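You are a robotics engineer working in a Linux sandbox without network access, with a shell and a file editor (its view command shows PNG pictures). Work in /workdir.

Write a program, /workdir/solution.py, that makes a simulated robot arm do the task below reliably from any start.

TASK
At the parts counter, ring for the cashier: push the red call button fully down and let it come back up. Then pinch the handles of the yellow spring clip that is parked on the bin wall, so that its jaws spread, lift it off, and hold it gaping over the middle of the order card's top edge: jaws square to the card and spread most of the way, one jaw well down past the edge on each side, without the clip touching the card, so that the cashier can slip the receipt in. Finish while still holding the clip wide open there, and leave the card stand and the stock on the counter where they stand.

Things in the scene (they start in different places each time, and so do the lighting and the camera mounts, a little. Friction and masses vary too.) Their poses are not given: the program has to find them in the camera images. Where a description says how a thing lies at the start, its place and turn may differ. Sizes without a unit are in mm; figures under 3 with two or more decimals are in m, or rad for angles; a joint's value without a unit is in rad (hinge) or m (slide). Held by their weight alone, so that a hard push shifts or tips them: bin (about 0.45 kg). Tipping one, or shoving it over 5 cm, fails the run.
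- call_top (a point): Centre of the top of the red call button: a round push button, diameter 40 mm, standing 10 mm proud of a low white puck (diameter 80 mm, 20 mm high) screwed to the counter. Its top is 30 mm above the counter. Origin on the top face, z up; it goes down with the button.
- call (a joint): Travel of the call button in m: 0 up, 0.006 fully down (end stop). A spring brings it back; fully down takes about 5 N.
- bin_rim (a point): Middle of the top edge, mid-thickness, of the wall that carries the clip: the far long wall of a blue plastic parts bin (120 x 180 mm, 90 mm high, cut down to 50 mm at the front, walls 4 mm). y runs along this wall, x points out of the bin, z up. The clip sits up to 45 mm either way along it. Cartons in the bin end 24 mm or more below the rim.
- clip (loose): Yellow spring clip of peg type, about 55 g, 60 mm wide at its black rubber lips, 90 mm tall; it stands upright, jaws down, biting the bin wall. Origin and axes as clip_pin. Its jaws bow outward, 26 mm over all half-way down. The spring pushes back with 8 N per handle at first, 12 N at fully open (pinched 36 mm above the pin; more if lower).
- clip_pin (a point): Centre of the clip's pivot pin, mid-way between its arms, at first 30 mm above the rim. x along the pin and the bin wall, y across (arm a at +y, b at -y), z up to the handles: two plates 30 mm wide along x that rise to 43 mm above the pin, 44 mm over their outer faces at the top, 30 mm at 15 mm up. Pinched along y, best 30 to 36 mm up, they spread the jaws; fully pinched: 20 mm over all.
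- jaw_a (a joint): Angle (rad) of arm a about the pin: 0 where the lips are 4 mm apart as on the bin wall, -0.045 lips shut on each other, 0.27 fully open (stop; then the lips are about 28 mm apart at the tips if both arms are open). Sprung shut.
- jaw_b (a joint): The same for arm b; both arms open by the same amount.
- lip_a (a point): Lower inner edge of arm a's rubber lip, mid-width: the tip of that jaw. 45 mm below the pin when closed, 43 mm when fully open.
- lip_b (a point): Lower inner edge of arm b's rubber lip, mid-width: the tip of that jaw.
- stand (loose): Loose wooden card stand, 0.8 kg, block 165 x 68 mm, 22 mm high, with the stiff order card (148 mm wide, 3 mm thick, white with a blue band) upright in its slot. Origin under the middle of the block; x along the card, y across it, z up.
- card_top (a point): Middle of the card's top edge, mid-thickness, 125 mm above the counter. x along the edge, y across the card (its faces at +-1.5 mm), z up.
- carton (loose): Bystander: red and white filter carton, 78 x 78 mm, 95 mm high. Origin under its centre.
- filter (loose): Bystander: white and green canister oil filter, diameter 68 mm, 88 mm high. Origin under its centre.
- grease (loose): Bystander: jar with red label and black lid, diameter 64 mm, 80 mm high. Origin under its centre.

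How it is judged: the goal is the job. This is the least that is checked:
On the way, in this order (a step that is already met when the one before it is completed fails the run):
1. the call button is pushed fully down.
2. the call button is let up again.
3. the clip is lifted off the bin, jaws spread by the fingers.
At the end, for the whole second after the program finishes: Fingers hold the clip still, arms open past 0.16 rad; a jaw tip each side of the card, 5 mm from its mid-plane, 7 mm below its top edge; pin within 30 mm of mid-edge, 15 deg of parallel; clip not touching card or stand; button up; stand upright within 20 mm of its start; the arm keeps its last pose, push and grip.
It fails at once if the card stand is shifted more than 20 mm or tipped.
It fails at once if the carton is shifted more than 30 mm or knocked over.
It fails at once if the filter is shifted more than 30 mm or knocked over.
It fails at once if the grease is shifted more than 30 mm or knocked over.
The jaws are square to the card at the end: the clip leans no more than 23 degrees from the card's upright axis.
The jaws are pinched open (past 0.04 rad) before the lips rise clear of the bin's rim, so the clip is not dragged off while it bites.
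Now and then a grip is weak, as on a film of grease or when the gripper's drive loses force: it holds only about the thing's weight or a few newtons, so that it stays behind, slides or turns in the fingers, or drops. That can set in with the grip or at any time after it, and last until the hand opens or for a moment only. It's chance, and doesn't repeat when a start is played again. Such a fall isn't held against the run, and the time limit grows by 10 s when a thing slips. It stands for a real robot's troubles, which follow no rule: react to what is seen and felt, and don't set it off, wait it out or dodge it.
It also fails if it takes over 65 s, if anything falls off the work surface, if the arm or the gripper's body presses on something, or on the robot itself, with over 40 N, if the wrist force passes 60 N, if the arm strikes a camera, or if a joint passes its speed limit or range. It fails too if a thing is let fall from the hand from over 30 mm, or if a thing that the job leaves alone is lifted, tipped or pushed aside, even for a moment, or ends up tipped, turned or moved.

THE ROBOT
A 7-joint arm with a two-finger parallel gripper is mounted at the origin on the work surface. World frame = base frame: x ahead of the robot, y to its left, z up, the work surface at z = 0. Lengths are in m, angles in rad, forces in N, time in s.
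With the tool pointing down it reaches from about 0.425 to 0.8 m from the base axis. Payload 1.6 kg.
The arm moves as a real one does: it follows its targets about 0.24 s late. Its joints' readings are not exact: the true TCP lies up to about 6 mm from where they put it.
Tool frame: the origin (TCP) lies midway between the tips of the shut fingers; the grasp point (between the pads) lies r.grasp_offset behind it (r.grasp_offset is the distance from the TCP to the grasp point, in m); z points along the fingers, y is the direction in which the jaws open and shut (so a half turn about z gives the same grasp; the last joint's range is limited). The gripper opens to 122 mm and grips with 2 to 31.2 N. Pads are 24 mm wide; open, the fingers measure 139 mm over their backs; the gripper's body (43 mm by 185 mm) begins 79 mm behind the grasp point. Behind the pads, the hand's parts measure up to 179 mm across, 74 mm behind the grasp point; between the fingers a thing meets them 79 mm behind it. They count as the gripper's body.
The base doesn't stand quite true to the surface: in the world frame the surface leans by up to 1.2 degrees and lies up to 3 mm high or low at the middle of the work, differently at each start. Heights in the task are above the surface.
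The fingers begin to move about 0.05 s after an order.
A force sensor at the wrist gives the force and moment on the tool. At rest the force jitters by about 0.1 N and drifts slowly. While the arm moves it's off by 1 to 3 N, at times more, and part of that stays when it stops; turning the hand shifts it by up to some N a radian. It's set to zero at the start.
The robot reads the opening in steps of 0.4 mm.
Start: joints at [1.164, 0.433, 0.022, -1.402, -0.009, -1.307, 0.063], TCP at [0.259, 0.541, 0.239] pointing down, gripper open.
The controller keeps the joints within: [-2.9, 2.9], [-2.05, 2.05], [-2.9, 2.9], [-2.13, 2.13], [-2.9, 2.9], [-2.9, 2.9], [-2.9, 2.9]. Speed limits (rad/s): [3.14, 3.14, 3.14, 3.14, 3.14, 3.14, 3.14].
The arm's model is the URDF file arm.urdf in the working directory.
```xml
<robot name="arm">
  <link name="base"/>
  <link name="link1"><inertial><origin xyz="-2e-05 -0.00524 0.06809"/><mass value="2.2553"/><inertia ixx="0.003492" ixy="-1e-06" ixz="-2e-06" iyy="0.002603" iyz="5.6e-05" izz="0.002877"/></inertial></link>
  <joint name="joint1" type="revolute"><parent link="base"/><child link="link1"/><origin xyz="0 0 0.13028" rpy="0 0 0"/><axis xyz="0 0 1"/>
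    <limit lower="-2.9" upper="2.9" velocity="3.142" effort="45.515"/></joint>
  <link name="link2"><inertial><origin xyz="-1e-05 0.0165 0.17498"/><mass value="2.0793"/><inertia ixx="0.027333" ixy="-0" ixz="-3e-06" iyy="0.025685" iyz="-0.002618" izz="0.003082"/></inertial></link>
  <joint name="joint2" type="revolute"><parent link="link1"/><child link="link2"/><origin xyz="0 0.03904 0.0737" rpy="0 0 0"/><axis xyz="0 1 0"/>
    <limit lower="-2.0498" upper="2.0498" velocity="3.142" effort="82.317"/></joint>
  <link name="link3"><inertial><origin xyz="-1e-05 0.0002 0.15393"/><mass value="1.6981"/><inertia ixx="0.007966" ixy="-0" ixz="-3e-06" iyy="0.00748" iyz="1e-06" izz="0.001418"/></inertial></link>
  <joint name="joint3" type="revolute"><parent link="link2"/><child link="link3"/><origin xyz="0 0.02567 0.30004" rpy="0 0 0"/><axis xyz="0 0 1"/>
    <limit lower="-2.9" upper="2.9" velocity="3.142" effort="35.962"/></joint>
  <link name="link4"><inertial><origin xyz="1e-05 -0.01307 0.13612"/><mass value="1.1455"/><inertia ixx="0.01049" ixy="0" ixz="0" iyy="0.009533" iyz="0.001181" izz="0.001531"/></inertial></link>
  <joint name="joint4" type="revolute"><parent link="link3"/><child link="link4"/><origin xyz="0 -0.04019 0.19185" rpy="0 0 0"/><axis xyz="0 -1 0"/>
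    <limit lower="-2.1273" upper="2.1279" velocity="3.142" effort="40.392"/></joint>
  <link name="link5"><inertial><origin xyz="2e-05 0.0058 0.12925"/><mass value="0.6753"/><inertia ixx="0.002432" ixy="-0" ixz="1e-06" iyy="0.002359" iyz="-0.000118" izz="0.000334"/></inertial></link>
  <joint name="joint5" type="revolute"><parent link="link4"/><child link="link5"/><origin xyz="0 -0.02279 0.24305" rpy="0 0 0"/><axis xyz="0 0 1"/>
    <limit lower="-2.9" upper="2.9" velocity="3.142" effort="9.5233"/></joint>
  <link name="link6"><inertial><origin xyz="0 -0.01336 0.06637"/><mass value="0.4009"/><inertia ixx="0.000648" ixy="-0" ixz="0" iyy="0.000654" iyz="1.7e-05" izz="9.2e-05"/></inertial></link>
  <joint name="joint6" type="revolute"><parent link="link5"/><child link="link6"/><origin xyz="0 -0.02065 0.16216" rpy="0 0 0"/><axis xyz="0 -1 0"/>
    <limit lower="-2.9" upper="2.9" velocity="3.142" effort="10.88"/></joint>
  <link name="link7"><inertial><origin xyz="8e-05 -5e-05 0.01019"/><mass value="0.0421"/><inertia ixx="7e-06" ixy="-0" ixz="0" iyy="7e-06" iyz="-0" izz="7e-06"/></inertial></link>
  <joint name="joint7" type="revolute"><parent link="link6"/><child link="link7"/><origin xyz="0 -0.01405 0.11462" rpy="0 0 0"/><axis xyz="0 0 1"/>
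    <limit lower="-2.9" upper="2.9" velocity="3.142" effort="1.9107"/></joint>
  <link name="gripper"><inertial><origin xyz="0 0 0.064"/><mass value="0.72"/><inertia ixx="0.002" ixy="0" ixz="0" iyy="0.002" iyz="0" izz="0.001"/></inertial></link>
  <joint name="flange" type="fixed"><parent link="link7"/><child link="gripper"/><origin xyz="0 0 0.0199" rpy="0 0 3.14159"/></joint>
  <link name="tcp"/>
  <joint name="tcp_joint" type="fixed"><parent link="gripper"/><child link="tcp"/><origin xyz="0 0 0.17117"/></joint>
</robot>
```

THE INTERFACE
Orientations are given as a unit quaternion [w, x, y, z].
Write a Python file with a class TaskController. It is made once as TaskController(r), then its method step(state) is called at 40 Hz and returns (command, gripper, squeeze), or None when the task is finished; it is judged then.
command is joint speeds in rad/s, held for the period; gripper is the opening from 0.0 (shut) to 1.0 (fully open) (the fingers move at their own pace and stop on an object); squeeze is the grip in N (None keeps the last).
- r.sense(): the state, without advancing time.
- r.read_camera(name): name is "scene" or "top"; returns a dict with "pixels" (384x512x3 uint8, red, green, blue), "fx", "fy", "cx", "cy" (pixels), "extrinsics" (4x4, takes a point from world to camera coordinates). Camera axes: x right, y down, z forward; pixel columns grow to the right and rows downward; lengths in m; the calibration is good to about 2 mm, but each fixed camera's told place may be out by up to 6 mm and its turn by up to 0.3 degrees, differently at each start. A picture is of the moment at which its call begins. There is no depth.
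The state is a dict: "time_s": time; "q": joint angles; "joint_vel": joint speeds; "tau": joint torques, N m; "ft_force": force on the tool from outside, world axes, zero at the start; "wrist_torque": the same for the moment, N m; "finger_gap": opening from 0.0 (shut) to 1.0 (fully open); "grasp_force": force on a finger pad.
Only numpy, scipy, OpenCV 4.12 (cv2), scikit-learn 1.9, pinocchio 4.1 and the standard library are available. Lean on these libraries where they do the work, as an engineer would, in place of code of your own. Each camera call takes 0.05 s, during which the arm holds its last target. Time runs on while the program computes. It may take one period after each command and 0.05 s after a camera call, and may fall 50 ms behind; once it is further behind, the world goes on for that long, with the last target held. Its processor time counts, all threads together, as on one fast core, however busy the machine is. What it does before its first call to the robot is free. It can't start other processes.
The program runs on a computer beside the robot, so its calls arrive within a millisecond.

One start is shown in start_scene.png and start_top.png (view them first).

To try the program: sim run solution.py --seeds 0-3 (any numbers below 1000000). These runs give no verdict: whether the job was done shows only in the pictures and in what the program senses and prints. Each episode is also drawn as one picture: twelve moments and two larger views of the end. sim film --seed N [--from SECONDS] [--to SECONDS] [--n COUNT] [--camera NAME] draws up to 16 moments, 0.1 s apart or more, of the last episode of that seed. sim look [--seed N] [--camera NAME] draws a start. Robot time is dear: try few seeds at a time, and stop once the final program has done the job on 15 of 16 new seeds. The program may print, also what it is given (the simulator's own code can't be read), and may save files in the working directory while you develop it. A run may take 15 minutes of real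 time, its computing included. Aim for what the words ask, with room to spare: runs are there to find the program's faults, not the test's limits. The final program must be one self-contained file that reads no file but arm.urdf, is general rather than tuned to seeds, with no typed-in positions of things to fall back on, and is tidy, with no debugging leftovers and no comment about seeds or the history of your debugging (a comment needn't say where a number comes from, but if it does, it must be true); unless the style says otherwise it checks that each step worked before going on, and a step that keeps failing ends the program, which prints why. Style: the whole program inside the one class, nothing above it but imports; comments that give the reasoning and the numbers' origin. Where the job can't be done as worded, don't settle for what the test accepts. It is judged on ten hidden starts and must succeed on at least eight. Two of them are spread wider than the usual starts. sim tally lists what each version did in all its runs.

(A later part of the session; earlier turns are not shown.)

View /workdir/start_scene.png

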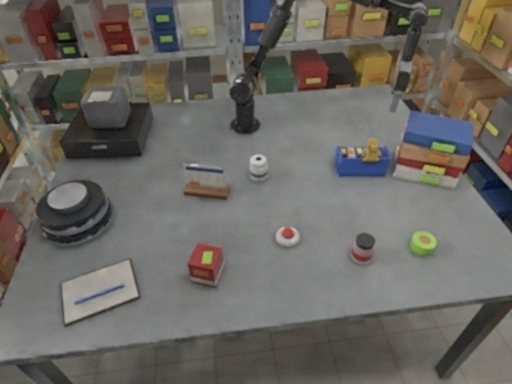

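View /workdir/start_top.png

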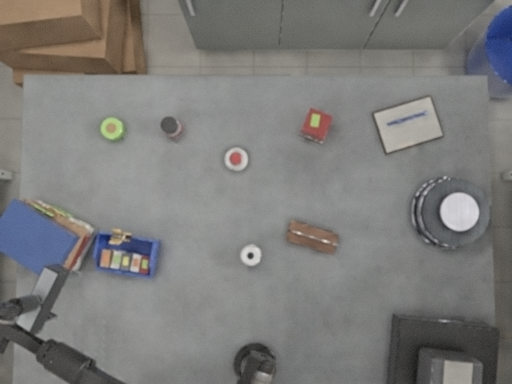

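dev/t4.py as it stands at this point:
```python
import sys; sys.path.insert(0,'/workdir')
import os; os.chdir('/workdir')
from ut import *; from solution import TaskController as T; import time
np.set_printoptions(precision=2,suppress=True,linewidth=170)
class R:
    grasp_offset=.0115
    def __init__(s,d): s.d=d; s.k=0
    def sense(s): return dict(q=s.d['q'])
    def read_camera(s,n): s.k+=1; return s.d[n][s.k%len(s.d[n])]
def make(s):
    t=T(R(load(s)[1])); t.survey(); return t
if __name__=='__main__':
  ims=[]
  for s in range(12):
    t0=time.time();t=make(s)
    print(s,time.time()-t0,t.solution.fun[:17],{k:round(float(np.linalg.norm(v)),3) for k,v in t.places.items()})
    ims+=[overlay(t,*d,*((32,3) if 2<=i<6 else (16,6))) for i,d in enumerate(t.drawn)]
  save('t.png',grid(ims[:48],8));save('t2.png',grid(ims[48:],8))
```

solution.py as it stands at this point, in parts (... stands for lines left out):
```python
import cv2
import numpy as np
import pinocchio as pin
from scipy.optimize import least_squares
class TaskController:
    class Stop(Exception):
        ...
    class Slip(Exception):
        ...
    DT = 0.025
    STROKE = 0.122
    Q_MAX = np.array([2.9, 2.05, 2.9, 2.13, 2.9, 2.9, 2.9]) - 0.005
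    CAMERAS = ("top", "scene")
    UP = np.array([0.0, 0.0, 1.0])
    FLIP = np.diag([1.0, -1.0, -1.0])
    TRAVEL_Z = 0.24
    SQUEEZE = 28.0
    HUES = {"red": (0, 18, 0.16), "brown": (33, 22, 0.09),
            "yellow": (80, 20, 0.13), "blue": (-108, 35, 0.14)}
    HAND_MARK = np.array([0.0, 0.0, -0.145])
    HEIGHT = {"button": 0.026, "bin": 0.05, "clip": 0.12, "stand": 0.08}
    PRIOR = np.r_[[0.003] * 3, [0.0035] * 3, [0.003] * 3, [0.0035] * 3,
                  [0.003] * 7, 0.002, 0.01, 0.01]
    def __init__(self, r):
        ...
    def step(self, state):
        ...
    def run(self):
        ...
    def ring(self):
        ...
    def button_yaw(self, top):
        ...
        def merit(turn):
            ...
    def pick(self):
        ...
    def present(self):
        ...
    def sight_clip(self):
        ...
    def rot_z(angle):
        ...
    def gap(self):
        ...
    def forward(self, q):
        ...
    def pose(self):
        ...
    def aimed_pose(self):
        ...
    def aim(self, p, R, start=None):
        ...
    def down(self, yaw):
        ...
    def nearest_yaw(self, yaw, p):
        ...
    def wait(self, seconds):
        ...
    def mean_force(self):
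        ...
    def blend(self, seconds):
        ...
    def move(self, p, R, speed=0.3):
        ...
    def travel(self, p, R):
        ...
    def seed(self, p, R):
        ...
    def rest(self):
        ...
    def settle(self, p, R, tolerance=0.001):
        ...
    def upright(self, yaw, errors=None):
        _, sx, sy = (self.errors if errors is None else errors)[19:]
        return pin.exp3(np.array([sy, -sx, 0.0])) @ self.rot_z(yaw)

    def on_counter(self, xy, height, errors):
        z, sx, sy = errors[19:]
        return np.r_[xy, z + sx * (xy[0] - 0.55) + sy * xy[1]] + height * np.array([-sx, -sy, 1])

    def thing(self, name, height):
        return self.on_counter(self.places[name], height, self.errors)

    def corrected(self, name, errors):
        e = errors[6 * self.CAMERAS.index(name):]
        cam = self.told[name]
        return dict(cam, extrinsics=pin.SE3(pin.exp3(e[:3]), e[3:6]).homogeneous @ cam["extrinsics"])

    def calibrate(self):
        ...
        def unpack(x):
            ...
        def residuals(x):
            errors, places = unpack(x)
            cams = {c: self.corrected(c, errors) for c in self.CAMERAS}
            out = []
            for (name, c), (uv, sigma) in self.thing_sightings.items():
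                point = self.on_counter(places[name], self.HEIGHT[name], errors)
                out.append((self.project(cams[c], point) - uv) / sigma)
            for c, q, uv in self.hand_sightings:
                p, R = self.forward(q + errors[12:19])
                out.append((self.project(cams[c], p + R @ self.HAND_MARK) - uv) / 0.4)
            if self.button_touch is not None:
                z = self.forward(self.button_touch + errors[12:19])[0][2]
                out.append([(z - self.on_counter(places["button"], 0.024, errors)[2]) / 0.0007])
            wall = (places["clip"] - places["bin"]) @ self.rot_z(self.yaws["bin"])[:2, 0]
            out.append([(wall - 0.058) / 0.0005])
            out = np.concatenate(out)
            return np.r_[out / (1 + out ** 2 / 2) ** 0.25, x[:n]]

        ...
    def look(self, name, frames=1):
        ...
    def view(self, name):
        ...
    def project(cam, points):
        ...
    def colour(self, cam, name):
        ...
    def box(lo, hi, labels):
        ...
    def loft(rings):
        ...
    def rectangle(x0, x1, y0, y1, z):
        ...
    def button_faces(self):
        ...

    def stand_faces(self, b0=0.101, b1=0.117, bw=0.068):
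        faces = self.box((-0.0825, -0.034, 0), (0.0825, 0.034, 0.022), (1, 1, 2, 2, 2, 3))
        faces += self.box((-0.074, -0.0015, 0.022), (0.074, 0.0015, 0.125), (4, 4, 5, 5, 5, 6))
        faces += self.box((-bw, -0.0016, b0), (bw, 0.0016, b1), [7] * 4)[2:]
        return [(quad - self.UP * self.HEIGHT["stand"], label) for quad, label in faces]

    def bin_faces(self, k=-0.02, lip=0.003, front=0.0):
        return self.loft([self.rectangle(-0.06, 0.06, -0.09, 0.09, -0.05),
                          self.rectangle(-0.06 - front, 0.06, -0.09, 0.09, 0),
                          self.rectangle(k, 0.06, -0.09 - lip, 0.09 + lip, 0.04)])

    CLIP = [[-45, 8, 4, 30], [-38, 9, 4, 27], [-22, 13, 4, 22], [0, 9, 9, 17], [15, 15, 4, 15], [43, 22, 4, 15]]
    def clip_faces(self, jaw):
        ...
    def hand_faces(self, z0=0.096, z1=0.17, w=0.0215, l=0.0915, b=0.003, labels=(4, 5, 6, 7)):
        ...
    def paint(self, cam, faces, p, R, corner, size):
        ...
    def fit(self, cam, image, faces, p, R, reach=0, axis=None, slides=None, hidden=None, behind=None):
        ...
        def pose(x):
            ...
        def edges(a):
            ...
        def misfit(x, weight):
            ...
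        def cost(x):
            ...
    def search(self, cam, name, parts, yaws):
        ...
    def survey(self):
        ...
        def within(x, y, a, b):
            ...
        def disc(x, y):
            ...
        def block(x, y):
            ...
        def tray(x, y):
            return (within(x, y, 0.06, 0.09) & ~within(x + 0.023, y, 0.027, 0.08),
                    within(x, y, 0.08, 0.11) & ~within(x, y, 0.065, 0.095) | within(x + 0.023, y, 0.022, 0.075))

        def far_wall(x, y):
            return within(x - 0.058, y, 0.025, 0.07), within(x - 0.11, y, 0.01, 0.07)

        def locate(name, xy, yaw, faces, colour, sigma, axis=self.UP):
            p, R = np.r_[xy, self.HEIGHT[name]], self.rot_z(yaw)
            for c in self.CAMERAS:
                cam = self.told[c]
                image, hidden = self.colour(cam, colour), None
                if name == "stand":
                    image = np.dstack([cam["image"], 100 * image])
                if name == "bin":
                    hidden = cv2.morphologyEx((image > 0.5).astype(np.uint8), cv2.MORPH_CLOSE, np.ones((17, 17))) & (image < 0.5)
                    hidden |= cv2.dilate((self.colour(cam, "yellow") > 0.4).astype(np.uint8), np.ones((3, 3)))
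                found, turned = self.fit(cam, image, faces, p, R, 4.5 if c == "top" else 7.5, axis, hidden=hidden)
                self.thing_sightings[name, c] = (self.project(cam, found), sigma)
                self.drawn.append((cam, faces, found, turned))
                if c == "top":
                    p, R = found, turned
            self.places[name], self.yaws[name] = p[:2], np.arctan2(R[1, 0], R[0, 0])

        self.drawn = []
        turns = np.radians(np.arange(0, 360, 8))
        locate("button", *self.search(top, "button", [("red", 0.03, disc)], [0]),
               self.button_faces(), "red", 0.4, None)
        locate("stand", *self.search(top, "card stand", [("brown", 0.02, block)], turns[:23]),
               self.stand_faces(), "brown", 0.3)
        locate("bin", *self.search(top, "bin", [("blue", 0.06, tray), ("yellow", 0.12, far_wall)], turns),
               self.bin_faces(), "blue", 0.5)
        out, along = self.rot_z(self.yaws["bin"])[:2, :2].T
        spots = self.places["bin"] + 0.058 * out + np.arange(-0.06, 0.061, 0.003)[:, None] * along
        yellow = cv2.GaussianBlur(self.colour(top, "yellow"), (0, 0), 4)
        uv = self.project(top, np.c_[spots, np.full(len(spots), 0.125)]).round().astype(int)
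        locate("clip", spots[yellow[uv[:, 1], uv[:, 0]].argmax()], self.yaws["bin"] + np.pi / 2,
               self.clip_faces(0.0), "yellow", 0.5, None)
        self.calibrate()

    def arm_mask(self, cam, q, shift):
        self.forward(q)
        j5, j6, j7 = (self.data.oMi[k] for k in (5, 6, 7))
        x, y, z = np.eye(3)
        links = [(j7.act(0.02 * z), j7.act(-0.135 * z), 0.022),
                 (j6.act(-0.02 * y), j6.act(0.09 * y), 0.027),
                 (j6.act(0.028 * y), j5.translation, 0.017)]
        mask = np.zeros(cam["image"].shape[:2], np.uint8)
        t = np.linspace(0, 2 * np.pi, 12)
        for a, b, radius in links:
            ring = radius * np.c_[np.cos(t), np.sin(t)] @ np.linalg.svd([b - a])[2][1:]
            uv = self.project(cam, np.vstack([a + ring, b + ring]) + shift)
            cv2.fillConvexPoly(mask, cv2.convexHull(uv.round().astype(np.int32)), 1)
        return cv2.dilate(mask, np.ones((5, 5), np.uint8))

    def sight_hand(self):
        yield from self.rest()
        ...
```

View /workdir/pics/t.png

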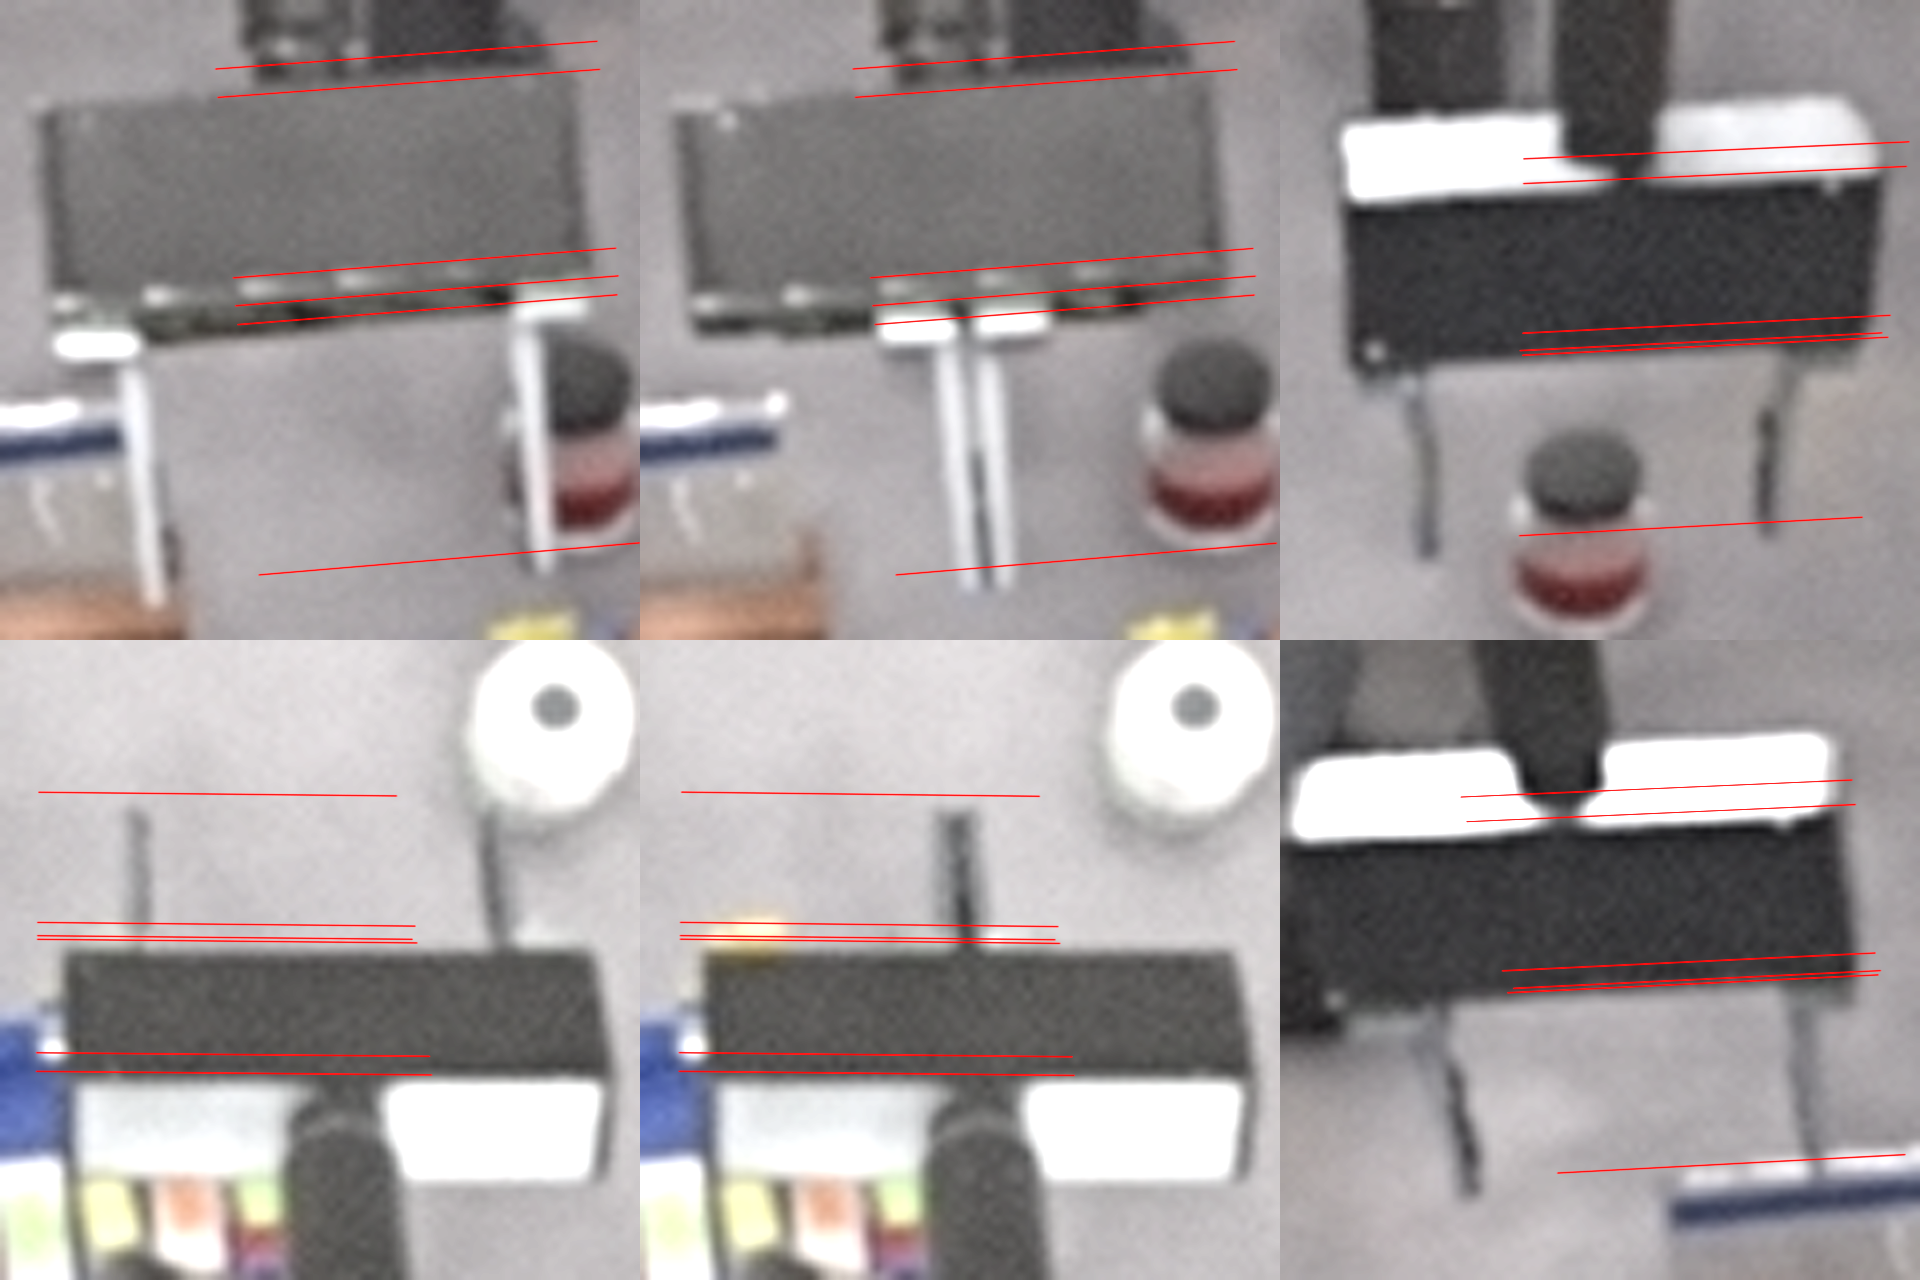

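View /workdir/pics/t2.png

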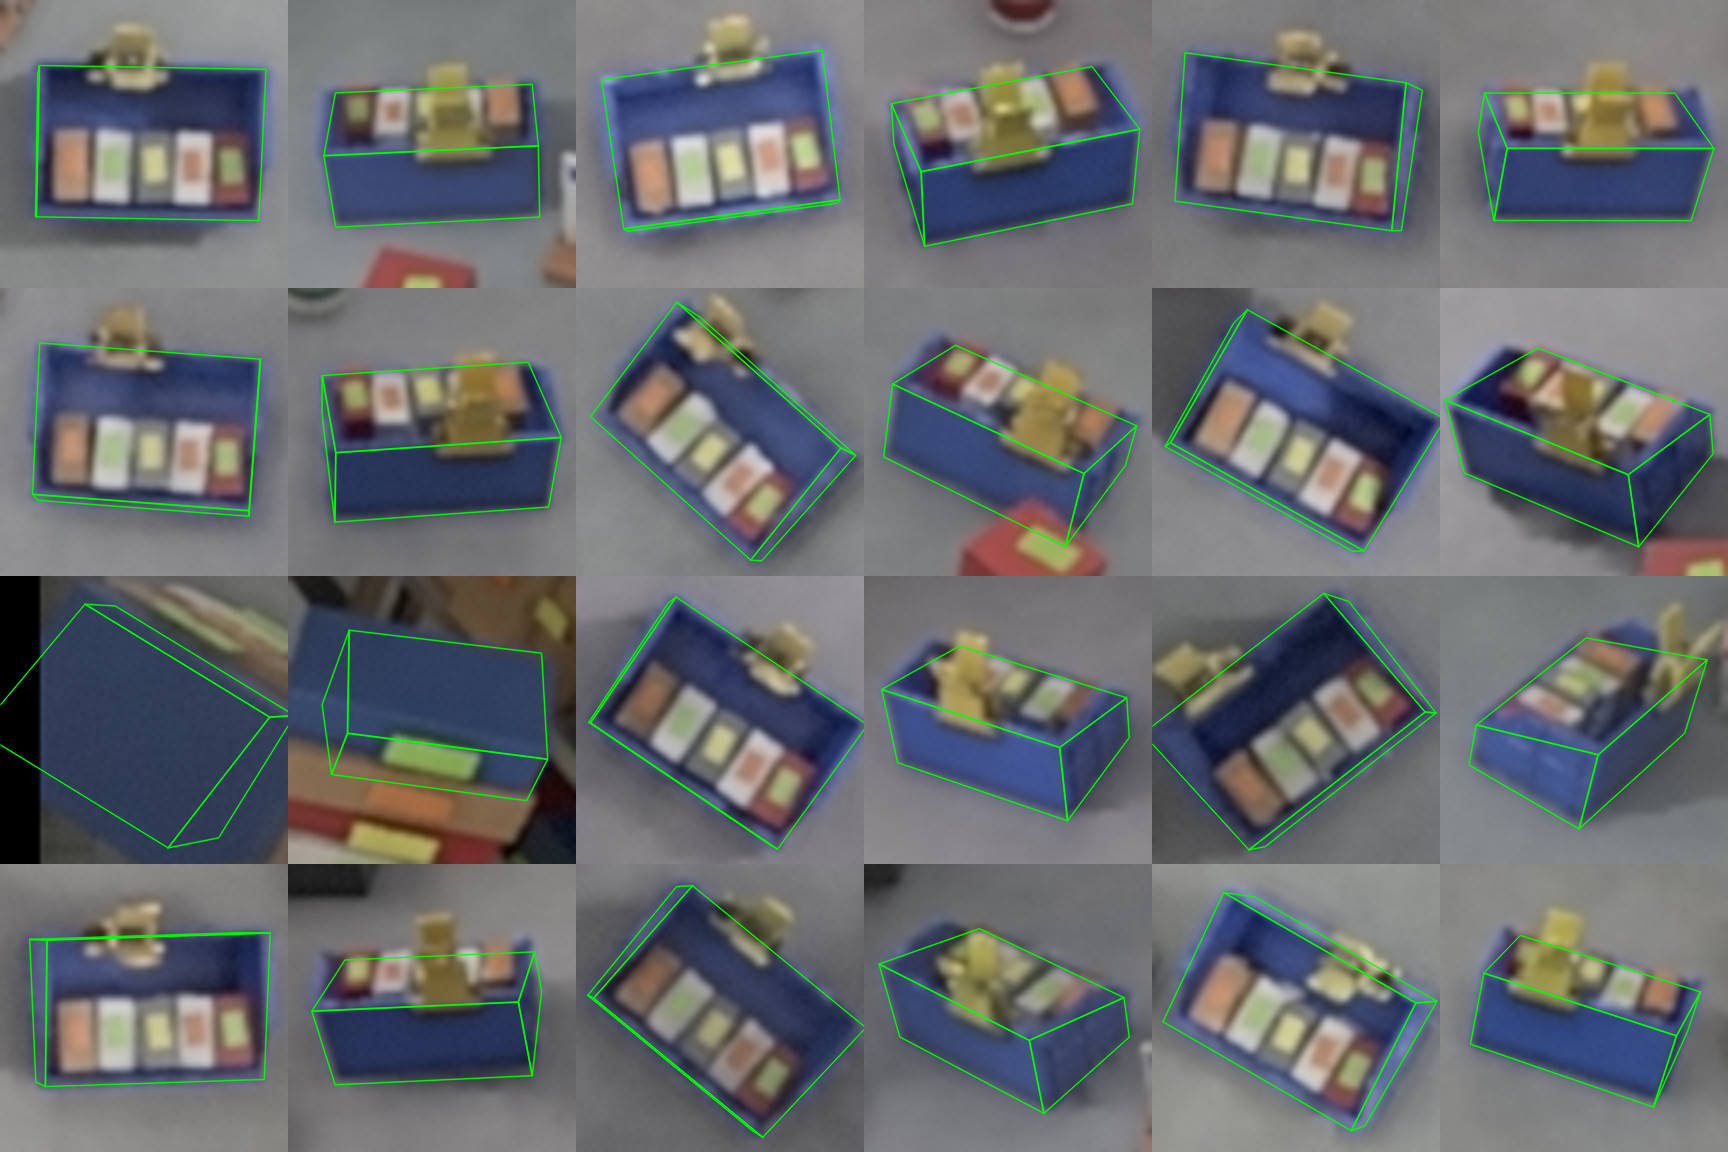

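```bash
cd /workdir/dev; sed -i "s/dict(q=s.d\['q'\])/dict(q=np.zeros(7))/" t4.py; OMP_NUM_THREADS=1 python t4.py
```

```text
button (np.float32(0.91594213), array([0.47, 0.3 ]), 0)
card stand (np.float32(0.6165327), array([0.65, 0.01]), np.float64(1.117010721276371))
bin (np.float32(0.087522045), array([ 0.5 , -0.17]), np.float64(6.14355896702004))
0 1.133213996887207 [-0.07  0.28 -0.05  0.52 -0.47 -0.07 -0.49 -0.02  0.67 -1.01  0.67 -1.51  0.25  2.27  0.32  1.88  0.07] {'button': 0.557, 'stand': 0.641, 'bin': 0.519, 'clip': 0.57}
button (np.float32(0.8970474), array([0.53, 0.42]), 0)
card stand (np.float32(0.60021687), array([ 0.44, -0.23]), np.float64(1.6755160819145565))
bin (np.float32(0.08818655), array([ 0.59, -0.01]), np.float64(0.13962634015954636))
1 1.099963903427124 [-0.14 -0.06 -0.16 -0.01  0.28 -0.09  0.29 -0.14 -0.38 -1.13 -0.44 -1.62  0.39  2.51  0.43  1.63  0.04] {'button': 0.673, 'stand': 0.503, 'bin': 0.596, 'clip': 0.656}
button (np.float32(0.8348609), array([ 0.47, -0.19]), 0)
card stand (np.float32(0.53914016), array([0.69, 0.02]), np.float64(2.234021442552742))
bin (np.float32(0.06780165), array([0.49, 0.3 ]), np.float64(6.14355896702004))
2 1.1741061210632324 [-0.31 -0.52 -0.41 -1.11 -0.03  0.44  0.03  0.61  0.4  -0.83  0.33 -1.07 -0.08  2.41  0.02  2.33  0.09] {'button': 0.503, 'stand': 0.689, 'bin': 0.573, 'clip': 0.614}
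button (np.float32(0.9141766), array([0.55, 0.31]), 0)
card stand (np.float32(0.44951823), array([ 0.58, -0.34]), np.float64(2.792526803190927))
bin (np.float32(0.041295048), array([0.64, 0.04]), np.float64(6.14355896702004))
3 1.0443313121795654 [ 0.02 -0.14 -0.   -0.21 -0.42 -0.15 -0.45 -0.24 -0.08 -0.33 -0.12 -0.35  0.75  1.91  0.94  2.41  0.02] {'button': 0.627, 'stand': 0.679, 'bin': 0.633, 'clip': 0.694}
button (np.float32(0.88401556), array([ 0.56, -0.22]), 0)
card stand (np.float32(0.5969032), array([ 0.59, -0.04]), np.float64(2.234021442552742))
bin (np.float32(0.043502495), array([0.59, 0.24]), np.float64(2.5132741228718345))
4 1.140052080154419 [ 0.17 -0.13  0.16 -0.19 -0.13  0.57 -0.07  1.08  1.66 -1.51  0.34 -0.3  -4.9   0.11 -0.42 -4.06 -0.24] {'button': 0.605, 'stand': 0.594, 'bin': 0.638, 'clip': 0.574}
button (np.float32(0.9189668), array([ 0.51, -0.05]), 0)
card stand (np.float32(0.45735827), array([0.56, 0.28]), np.float64(2.792526803190927))
bin (np.float32(0.086842924), array([ 0.54, -0.3 ]), np.float64(5.724679946541401))
5 1.0894992351531982 [ 0.39 -0.3   0.4  -0.53 -0.15  0.23 -0.15  0.44  0.83 -0.75  0.76 -1.61 -2.36  0.71 -0.94  0.96  0.01] {'button': 0.512, 'stand': 0.64, 'bin': 0.617, 'clip': 0.676}
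button (np.float32(0.8431625), array([ 0.52, -0.05]), 0)
card stand (np.float32(0.619671), array([0.45, 0.37]), np.float64(1.9547687622336491))
bin (np.float32(0.04572637), array([ 0.45, -0.23]), np.float64(6.14355896702004))
6 1.0771384239196777 [-0.03 -0.2  -0.06 -0.3  -0.11  0.08 -0.11  0.21  0.33 -1.34  0.23 -1.13 -0.14  1.47 -0.04  2.48  0.1 ] {'button': 0.527, 'stand': 0.587, 'bin': 0.51, 'clip': 0.559}
button (np.float32(0.9367947), array([0.58, 0.35]), 0)
card stand (np.float32(0.4898858), array([0.53, 0.12]), np.float64(2.0943951023931953))
bin (np.float32(0.09557649), array([ 0.4 , -0.22]), np.float64(5.724679946541401))
7 1.1378247737884521 [-0.25  0.14 -0.23  0.34  0.12 -0.03  0.12 -0.1   0.91 -1.07  0.5  -1.93 -1.01  1.04 -0.55  1.6   0.11] {'button': 0.685, 'stand': 0.545, 'bin': 0.45, 'clip': 0.508}
button (np.float32(0.92680633), array([0.62, 0.04]), 0)
card stand (np.float32(0.4948315), array([ 0.58, -0.39]), np.float64(0.5585053606381855))
bin (np.float32(0.1298453), array([0.47, 0.39]), np.float64(0.6981317007977318))
8 1.1925957202911377 [-0.11 -0.42 -0.17 -0.56 -0.17  0.12 -0.15  0.15  0.37 -0.74  1.31 -0.96  0.04  1.69 -0.29  1.61  0.18] {'button': 0.628, 'stand': 0.705, 'bin': 0.612, 'clip': 0.67}
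button (np.float32(0.8506918), array([0.63, 0.34]), 0)
card stand (np.float32(0.4133501), array([0.65, 0.11]), np.float64(2.652900463031381))
bin (np.float32(0.04229107), array([ 0.38, -0.35]), np.float64(0.0))
9 1.1665985584259033 [ 0.09 -0.09  0.08 -0.16  0.12  0.18  0.13  0.21 -0.41 -1.11 -0.5  -1.45  0.07  2.57  0.1   2.48  0.1 ] {'button': 0.717, 'stand': 0.656, 'bin': 0.522, 'clip': 0.549}
button (np.float32(0.8660476), array([0.57, 0.35]), 0)
card stand (np.float32(0.6382351), array([ 0.56, -0.12]), np.float64(1.53588974175501))
bin (np.float32(0.08773268), array([ 0.4 , -0.32]), np.float64(5.585053606381854))
10 1.0440292358398438 [-0.09  0.13 -0.07  0.24  0.09 -0.17  0.07 -0.27  0.55 -1.    0.21 -0.8  -0.74  1.89 -0.33  2.61  0.12] {'button': 0.67, 'stand': 0.577, 'bin': 0.515, 'clip': 0.573}
button (np.float32(0.8746628), array([ 0.46, -0.03]), 0)
card stand (np.float32(0.6457306), array([ 0.51, -0.19]), np.float64(2.5132741228718345))
bin (np.float32(0.07140491), array([0.39, 0.39]), np.float64(5.724679946541401))
11 1.1710577011108398 [ 0.3  -0.24  0.31 -0.43 -0.13  0.11 -0.13  0.16  0.99 -1.46  0.5  -2.43 -1.37  1.56 -0.61  1.84  0.18] {'button': 0.463, 'stand': 0.548, 'bin': 0.551, 'clip': 0.537}
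```

View /workdir/pics/t.png

View /workdir/pics/t2.png

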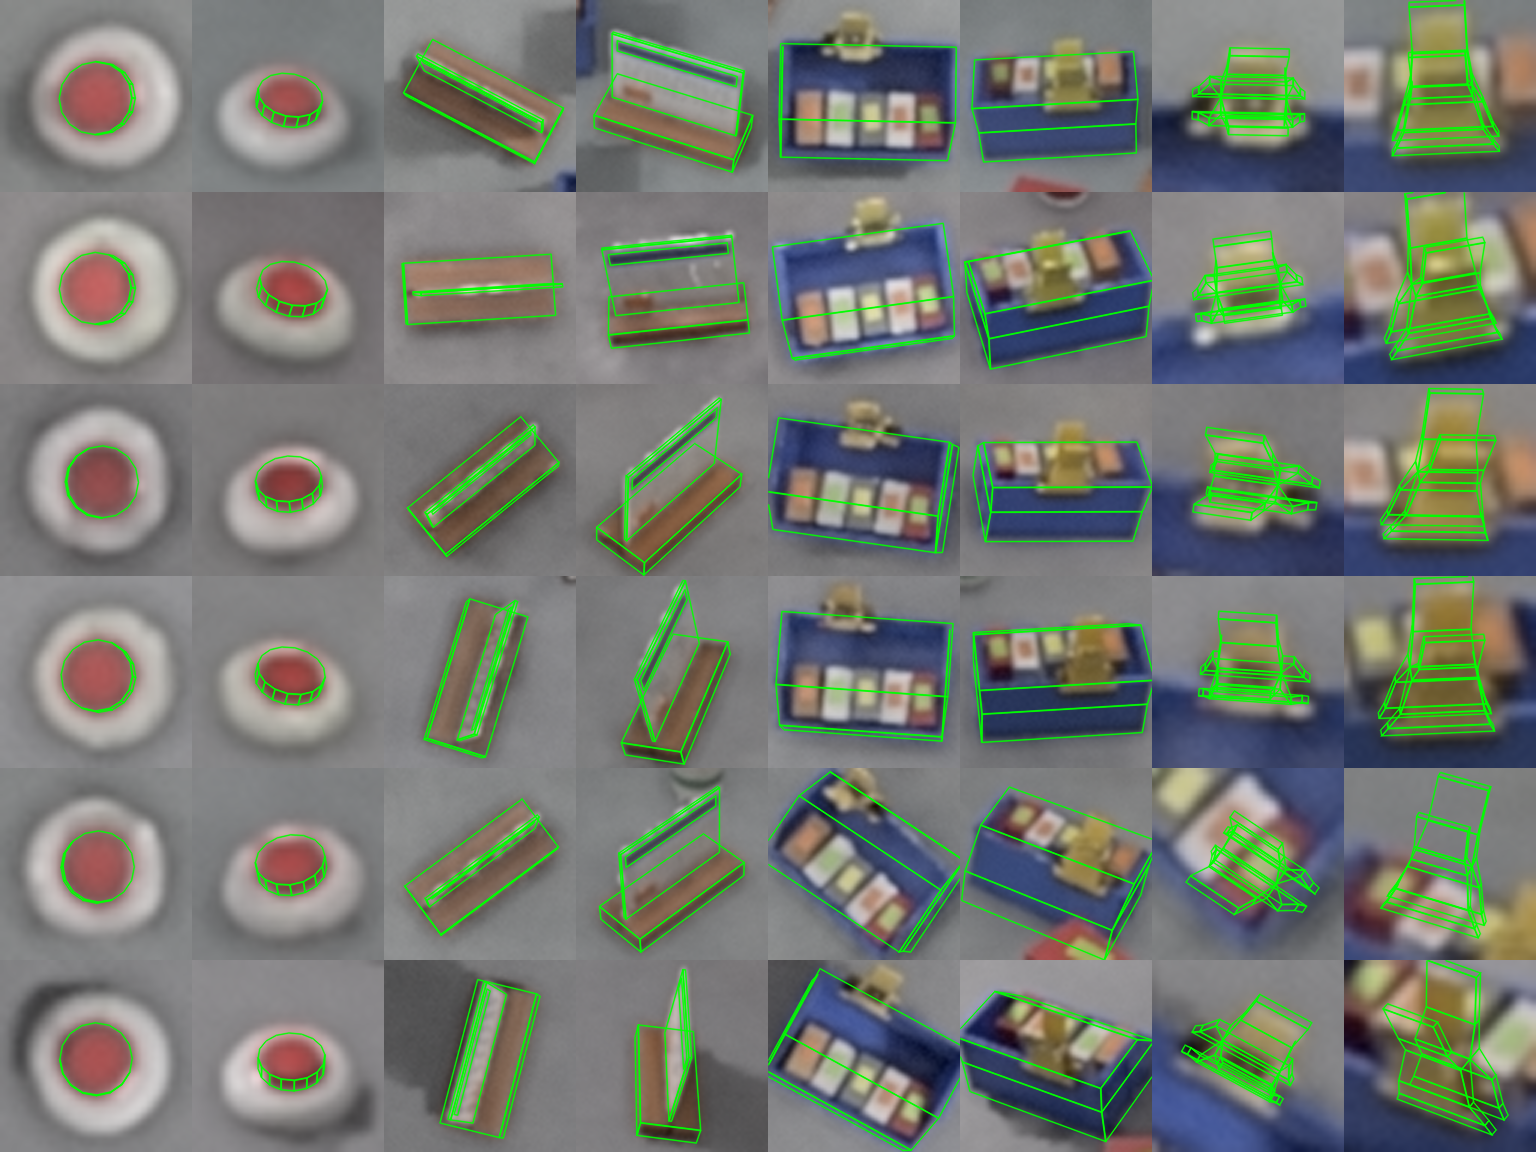

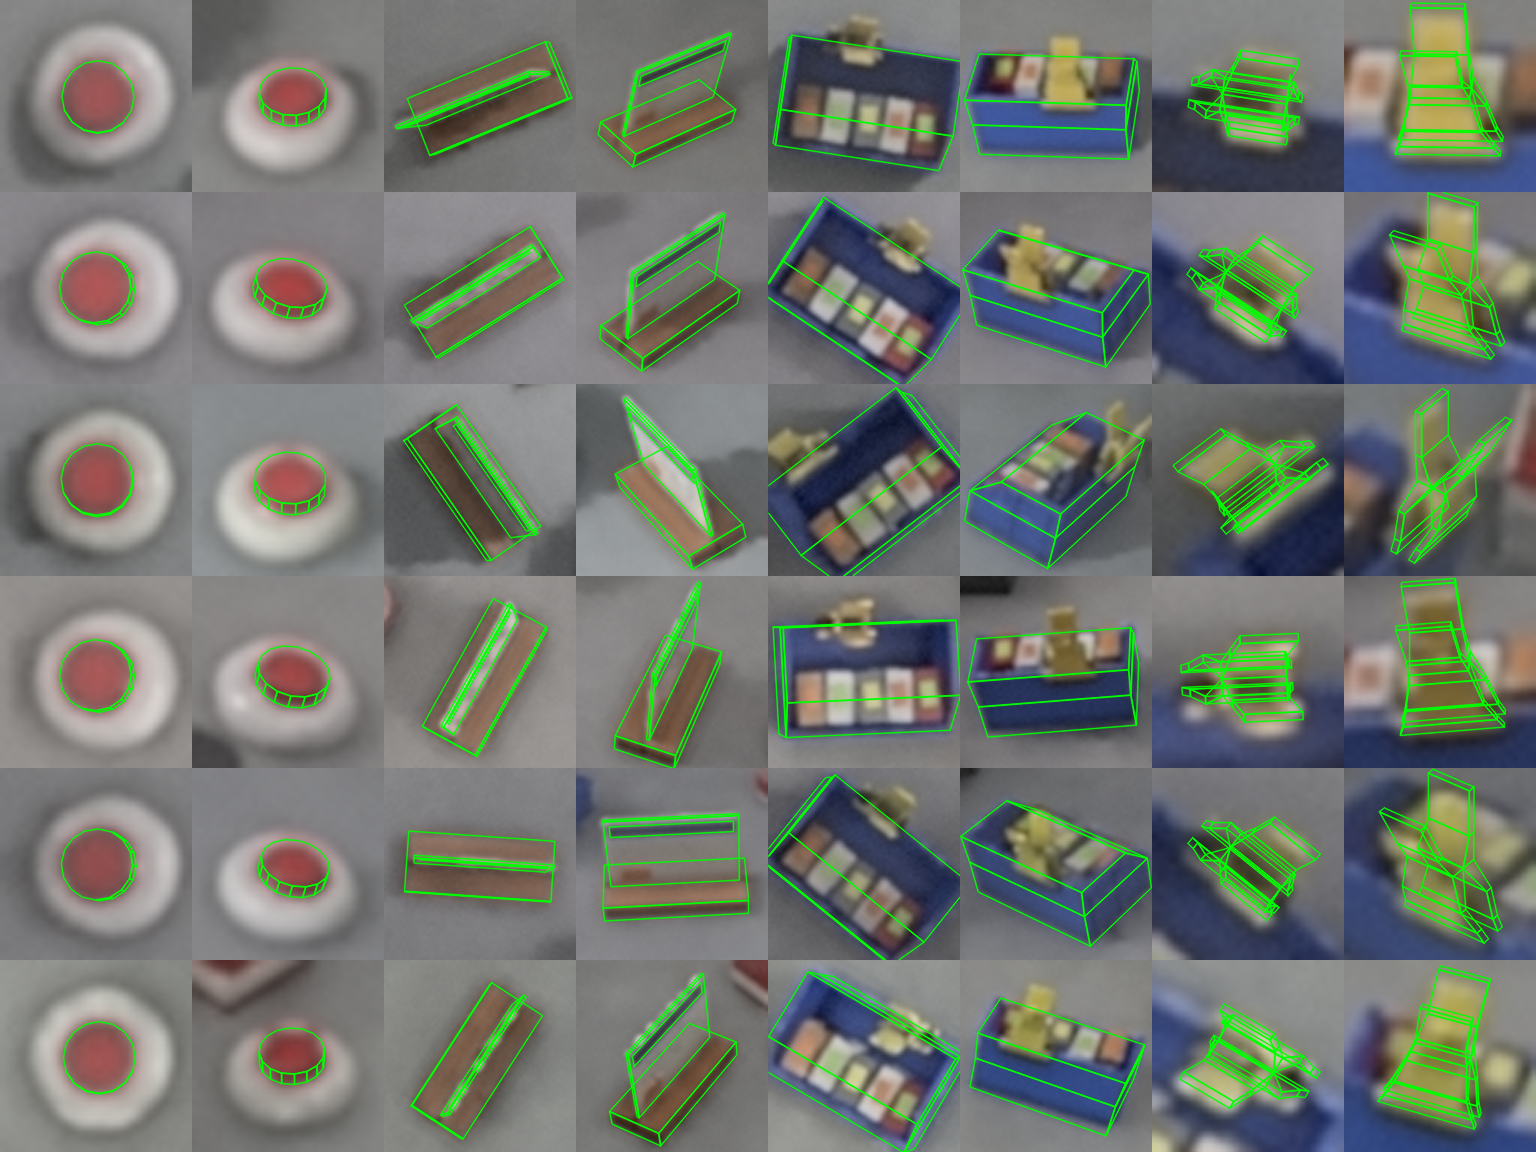

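```bash
cd /workdir; python - <<'E'
s=open('solution.py').read()
a=s.index('    def bin_faces');b=s.index('    CLIP =')
s=s[:a]+'''    def bin_faces(self, k=-0.02, lip=0.003, c0=-0.054, c1=0.0, ch=0.06):
        def wall(x0, x1, y0, y1, z, labels):
            return self.box((x0, y0, 0), (x1, y1, z), labels)
        hull = self.loft([self.rectangle(-0.06, 0.06, -0.09, 0.09, 0),
                          self.rectangle(-0.06, 0.06, -0.09, 0.09, 0.05),
                          self.rectangle(k, 0.06, -0.09, 0.09, 0.09)])
        inner = [(quad[::-1] * [56 / 60, 86 / 90, 1], 1) for quad, _ in hull]
        del inner[7], inner[1], hull[7], hull[1]
'''+'''        return inner
'''+s[b:]
a=s.index('    def bin_faces');b=s.index('    CLIP =')
s=s[:a]+'''    def bin_faces(self, k=-0.02, lip=0.003, c0=-0.054, c1=0.0, ch=0.06):
        x, z = [0.06, 0.06, k, -0.06, -0.06], [0, 0.09, 0.09, 0.05, 0]

        def side(y):
            return np.c_[x, np.full(5, y), z]

        def rim(y0, y1):
            return [(np.array([side(y0)[i], side(y1)[i], side(y1)[i + 1], side(y0)[i + 1]]), 5) for i in (1, 2)]

        front = self.box((-0.06, -0.09, 0), (-0.056, 0.09, 0.05), (6, 2, 6, 6, 6, 5))
        back = self.box((0.056, -0.09, 0), (0.06, 0.09, 0.09), (2, 6, 6, 6, 6, 5))
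        faces = [(self.rectangle(-0.06, 0.06, -0.09, 0.09, 0.003), 1), front[1], back[0],
                 (side(0.086), 3), (side(-0.086)[::-1], 3)]
        faces += self.box((c0, -0.08, 0), (c1, 0.08, ch), (1, 1, 1, 1, 1, 4))
        faces += [front[0], back[1], (side(-0.09), 7), (side(0.09)[::-1], 7), front[5], back[5]]
        faces += rim(0.086, 0.09 + lip) + rim(-0.09 - lip, -0.086)
        return [(quad - self.UP * self.HEIGHT["bin"], label) for quad, label in faces]

'''+s[b:]
a=s.index('        def locate(');b=s.index('    def arm_mask')
s=s[:a]+'''        def locate(name, xy, yaw, faces, colour, sigma, axis=self.UP):
            p, R = np.r_[xy, self.HEIGHT[name]], self.rot_z(yaw)
            for c in self.CAMERAS:
                cam = self.told[c]
                image, hidden = self.colour(cam, colour), None
                if name != "button":
                    image = np.dstack([cam["image"], 100 * image])
                if name == "bin":
                    hidden = cv2.dilate((self.colour(cam, "yellow") > 0.4).astype(np.uint8), np.ones((7, 7)))
                found, turned = self.fit(cam, image, faces, p, R, 4.5 if c == "top" else 7.5, axis, hidden=hidden)
                self.thing_sightings[name, c] = (self.project(cam, found), sigma)
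                self.drawn.append((cam, faces, found, turned))
                if c == "top":
                    p, R = found, turned
            self.places[name], self.yaws[name] = p[:2], np.arctan2(R[1, 0], R[0, 0])

        self.drawn = []
        turns = np.radians(np.arange(-90, 90, 6))
        locate("button", *self.search(top, "button", [("red", 0.03, disc)], [0]),
               self.button_faces(), "red", 0.4, None)
        locate("stand", *self.search(top, "card stand", [("brown", 0.02, block)], turns),
               self.stand_faces(), "brown", 0.3)
        locate("bin", *self.search(top, "bin", [("blue", 0.06, tray), ("yellow", 0.12, far_wall)], turns),
               self.bin_faces(), "blue", 0.4)
        self.calibrate()
        self.yaws["clip"] = self.yaws["bin"] + np.pi / 2
        R = self.upright(self.yaws["clip"])
        self.along = 0.0
        middle = self.thing("clip", 0.12)
        offsets = np.arange(-0.06, 0.061, 0.001)
        total = 0
        for c in self.CAMERAS:
            cam = self.corrected(c, self.errors)
            yellow = self.colour(cam, "yellow")
            corner = self.project(cam, middle).astype(int) - 40
            cover = self.paint(cam, self.clip_faces(0.0), middle, R, corner, (80, 80))[..., 0]
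            uv = self.project(cam, middle + offsets[:, None] * R[:, 0]) - self.project(cam, middle) + corner + 39.5
            score = np.array([(cv2.getRectSubPix(yellow, (80, 80), tuple(a)) * cover).sum() for a in uv]) / cover.sum()
            print(c, offsets[score.argmax()].round(3), score.max().round(2))
            total = total + score
        self.along = offsets[total.argmax()]
        for c in self.CAMERAS:
            self.drawn.append((self.corrected(c, self.errors), self.clip_faces(0.0), self.thing("clip", 0.12), R))

'''+s[b:]
s=s.replace('''            wall = (places["clip"] - places["bin"]) @ self.rot_z(self.yaws["bin"])[:2, 0]
            out.append([(wall - 0.058) / 0.0005])
''','')
s=s.replace('''    def thing(self, name, height):
''','''    def thing(self, name, height):
        if name == "clip":
            return self.thing("bin", height) + self.upright(self.yaws["bin"]) @ [0.058, self.along, 0]
''')
open('solution.py','w').write(s)
E
cd dev; sed -i 's/fun\[:17\]/fun[:12]/' t4.py; OMP_NUM_THREADS=1 python t4.py | grep -v '^button\|^card'
```

View /workdir/pics/t.png

```text
bin (np.float32(0.09204193), array([ 0.5 , -0.17]), np.float64(-0.10471975511965978))
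top 0.021 0.48
scene 0.02 0.77
0 1.451134443283081 [ 0.09  0.34  0.13  0.54 -0.15 -0.25 -0.17 -0.32  0.09  0.27  0.13  0.43] {'button': 0.556, 'stand': 0.64, 'bin': 0.522}
bin (np.float32(0.087224685), array([ 0.59, -0.01]), np.float64(0.10471975511965978))
top -0.016 0.45
scene -0.016 0.73
1 1.3944575786590576 [-0.09 -0.07 -0.1  -0.05  0.34 -0.1   0.36 -0.16 -0.14  0.04 -0.14  0.08] {'button': 0.673, 'stand': 0.503, 'bin': 0.597}
bin (np.float32(0.06808206), array([0.49, 0.3 ]), np.float64(-0.10471975511965978))
top -0.006 0.37
scene -0.007 0.75
2 1.3698961734771729 [-0.4  -0.56 -0.54 -1.27 -0.07  0.13 -0.05  0.18  0.39  0.56  0.53  0.76] {'button': 0.503, 'stand': 0.689, 'bin': 0.576}
bin (np.float32(0.04300906), array([0.64, 0.04]), np.float64(-0.10471975511965978))
top 0.022 0.23
scene 0.022 0.62
3 1.3721919059753418 [ 0.2  -0.25  0.18 -0.49 -0.27 -0.26 -0.31 -0.39  0.06  0.73  0.14  1.51] {'button': 0.627, 'stand': 0.679, 'bin': 0.635}
bin (np.float32(0.044199068), array([0.57, 0.29]), np.float64(-0.7330382858376184))
top 0.045 0.25
scene 0.043 0.67
4 1.665907382965088 [ 0.34  0.1   0.36  0.15  0.34 -0.23  0.31 -0.4  -1.1   0.19 -1.15  0.75] {'button': 0.607, 'stand': 0.596, 'bin': 0.638}
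bin (np.float32(0.08665915), array([ 0.54, -0.3 ]), np.float64(-0.5235987755982988))
top 0.036 0.43
scene 0.04 0.56
5 1.5066516399383545 [ 0.86  0.51  1.86  0.79 -0.78 -0.32 -5.42 -0.21  0.21 -0.23  0.21 -0.31] {'button': 0.516, 'stand': 0.623, 'bin': 0.621}
bin (np.float32(0.045542985), array([ 0.45, -0.23]), np.float64(-0.20943951023931956))
top 0.026 0.38
scene 0.027 0.79
6 1.3891854286193848 [ 0.34 -0.49  0.3  -1.09 -0.02  0.12 -0.    0.22 -0.4   0.29 -0.39  0.5 ] {'button': 0.525, 'stand': 0.586, 'bin': 0.511}
bin (np.float32(0.09490351), array([ 0.4 , -0.22]), np.float64(-0.5235987755982988))
top 0.0 0.5
scene 0.0 0.73
7 1.504091739654541 [-0.11  0.15 -0.09  0.28  0.46  0.03  0.49 -0.13 -0.73 -0.   -0.91  0.04] {'button': 0.683, 'stand': 0.543, 'bin': 0.452}
bin (np.float32(0.12825586), array([0.47, 0.39]), np.float64(0.6283185307179586))
top 0.031 0.62
scene 0.033 0.58
8 1.5529179573059082 [-0.14 -0.41 -0.2  -0.54 -0.15  0.09 -0.14  0.11  0.33  0.19  0.4   0.11] {'button': 0.628, 'stand': 0.705, 'bin': 0.613}
bin (np.float32(0.04370207), array([ 0.38, -0.36]), np.float64(-0.10471975511965978))
top 0.025 0.29
scene 0.024 0.63
9 1.4500834941864014 [ 0.08  0.12  0.09  0.12  0.33 -0.12  0.32 -0.24 -0.59  0.28 -0.66  0.37] {'button': 0.716, 'stand': 0.655, 'bin': 0.525}
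bin (np.float32(0.08723522), array([ 0.4 , -0.32]), np.float64(-0.7330382858376184))
top 0.03 0.5
scene 0.032 0.69
10 1.5144212245941162 [-0.02  0.23  0.01  0.35  0.52 -0.42  0.46 -0.77 -0.92  0.32 -0.99  0.53] {'button': 0.669, 'stand': 0.576, 'bin': 0.515}
bin (np.float32(0.07156263), array([0.39, 0.39]), np.float64(-0.5235987755982988))
top -0.033 0.42
scene -0.033 0.78
11 1.4552497863769531 [ 0.3  -0.1   0.32 -0.18 -0.12  0.08 -0.12  0.11 -0.06 -0.1  -0.08 -0.13] {'button': 0.462, 'stand': 0.548, 'bin': 0.551}
```

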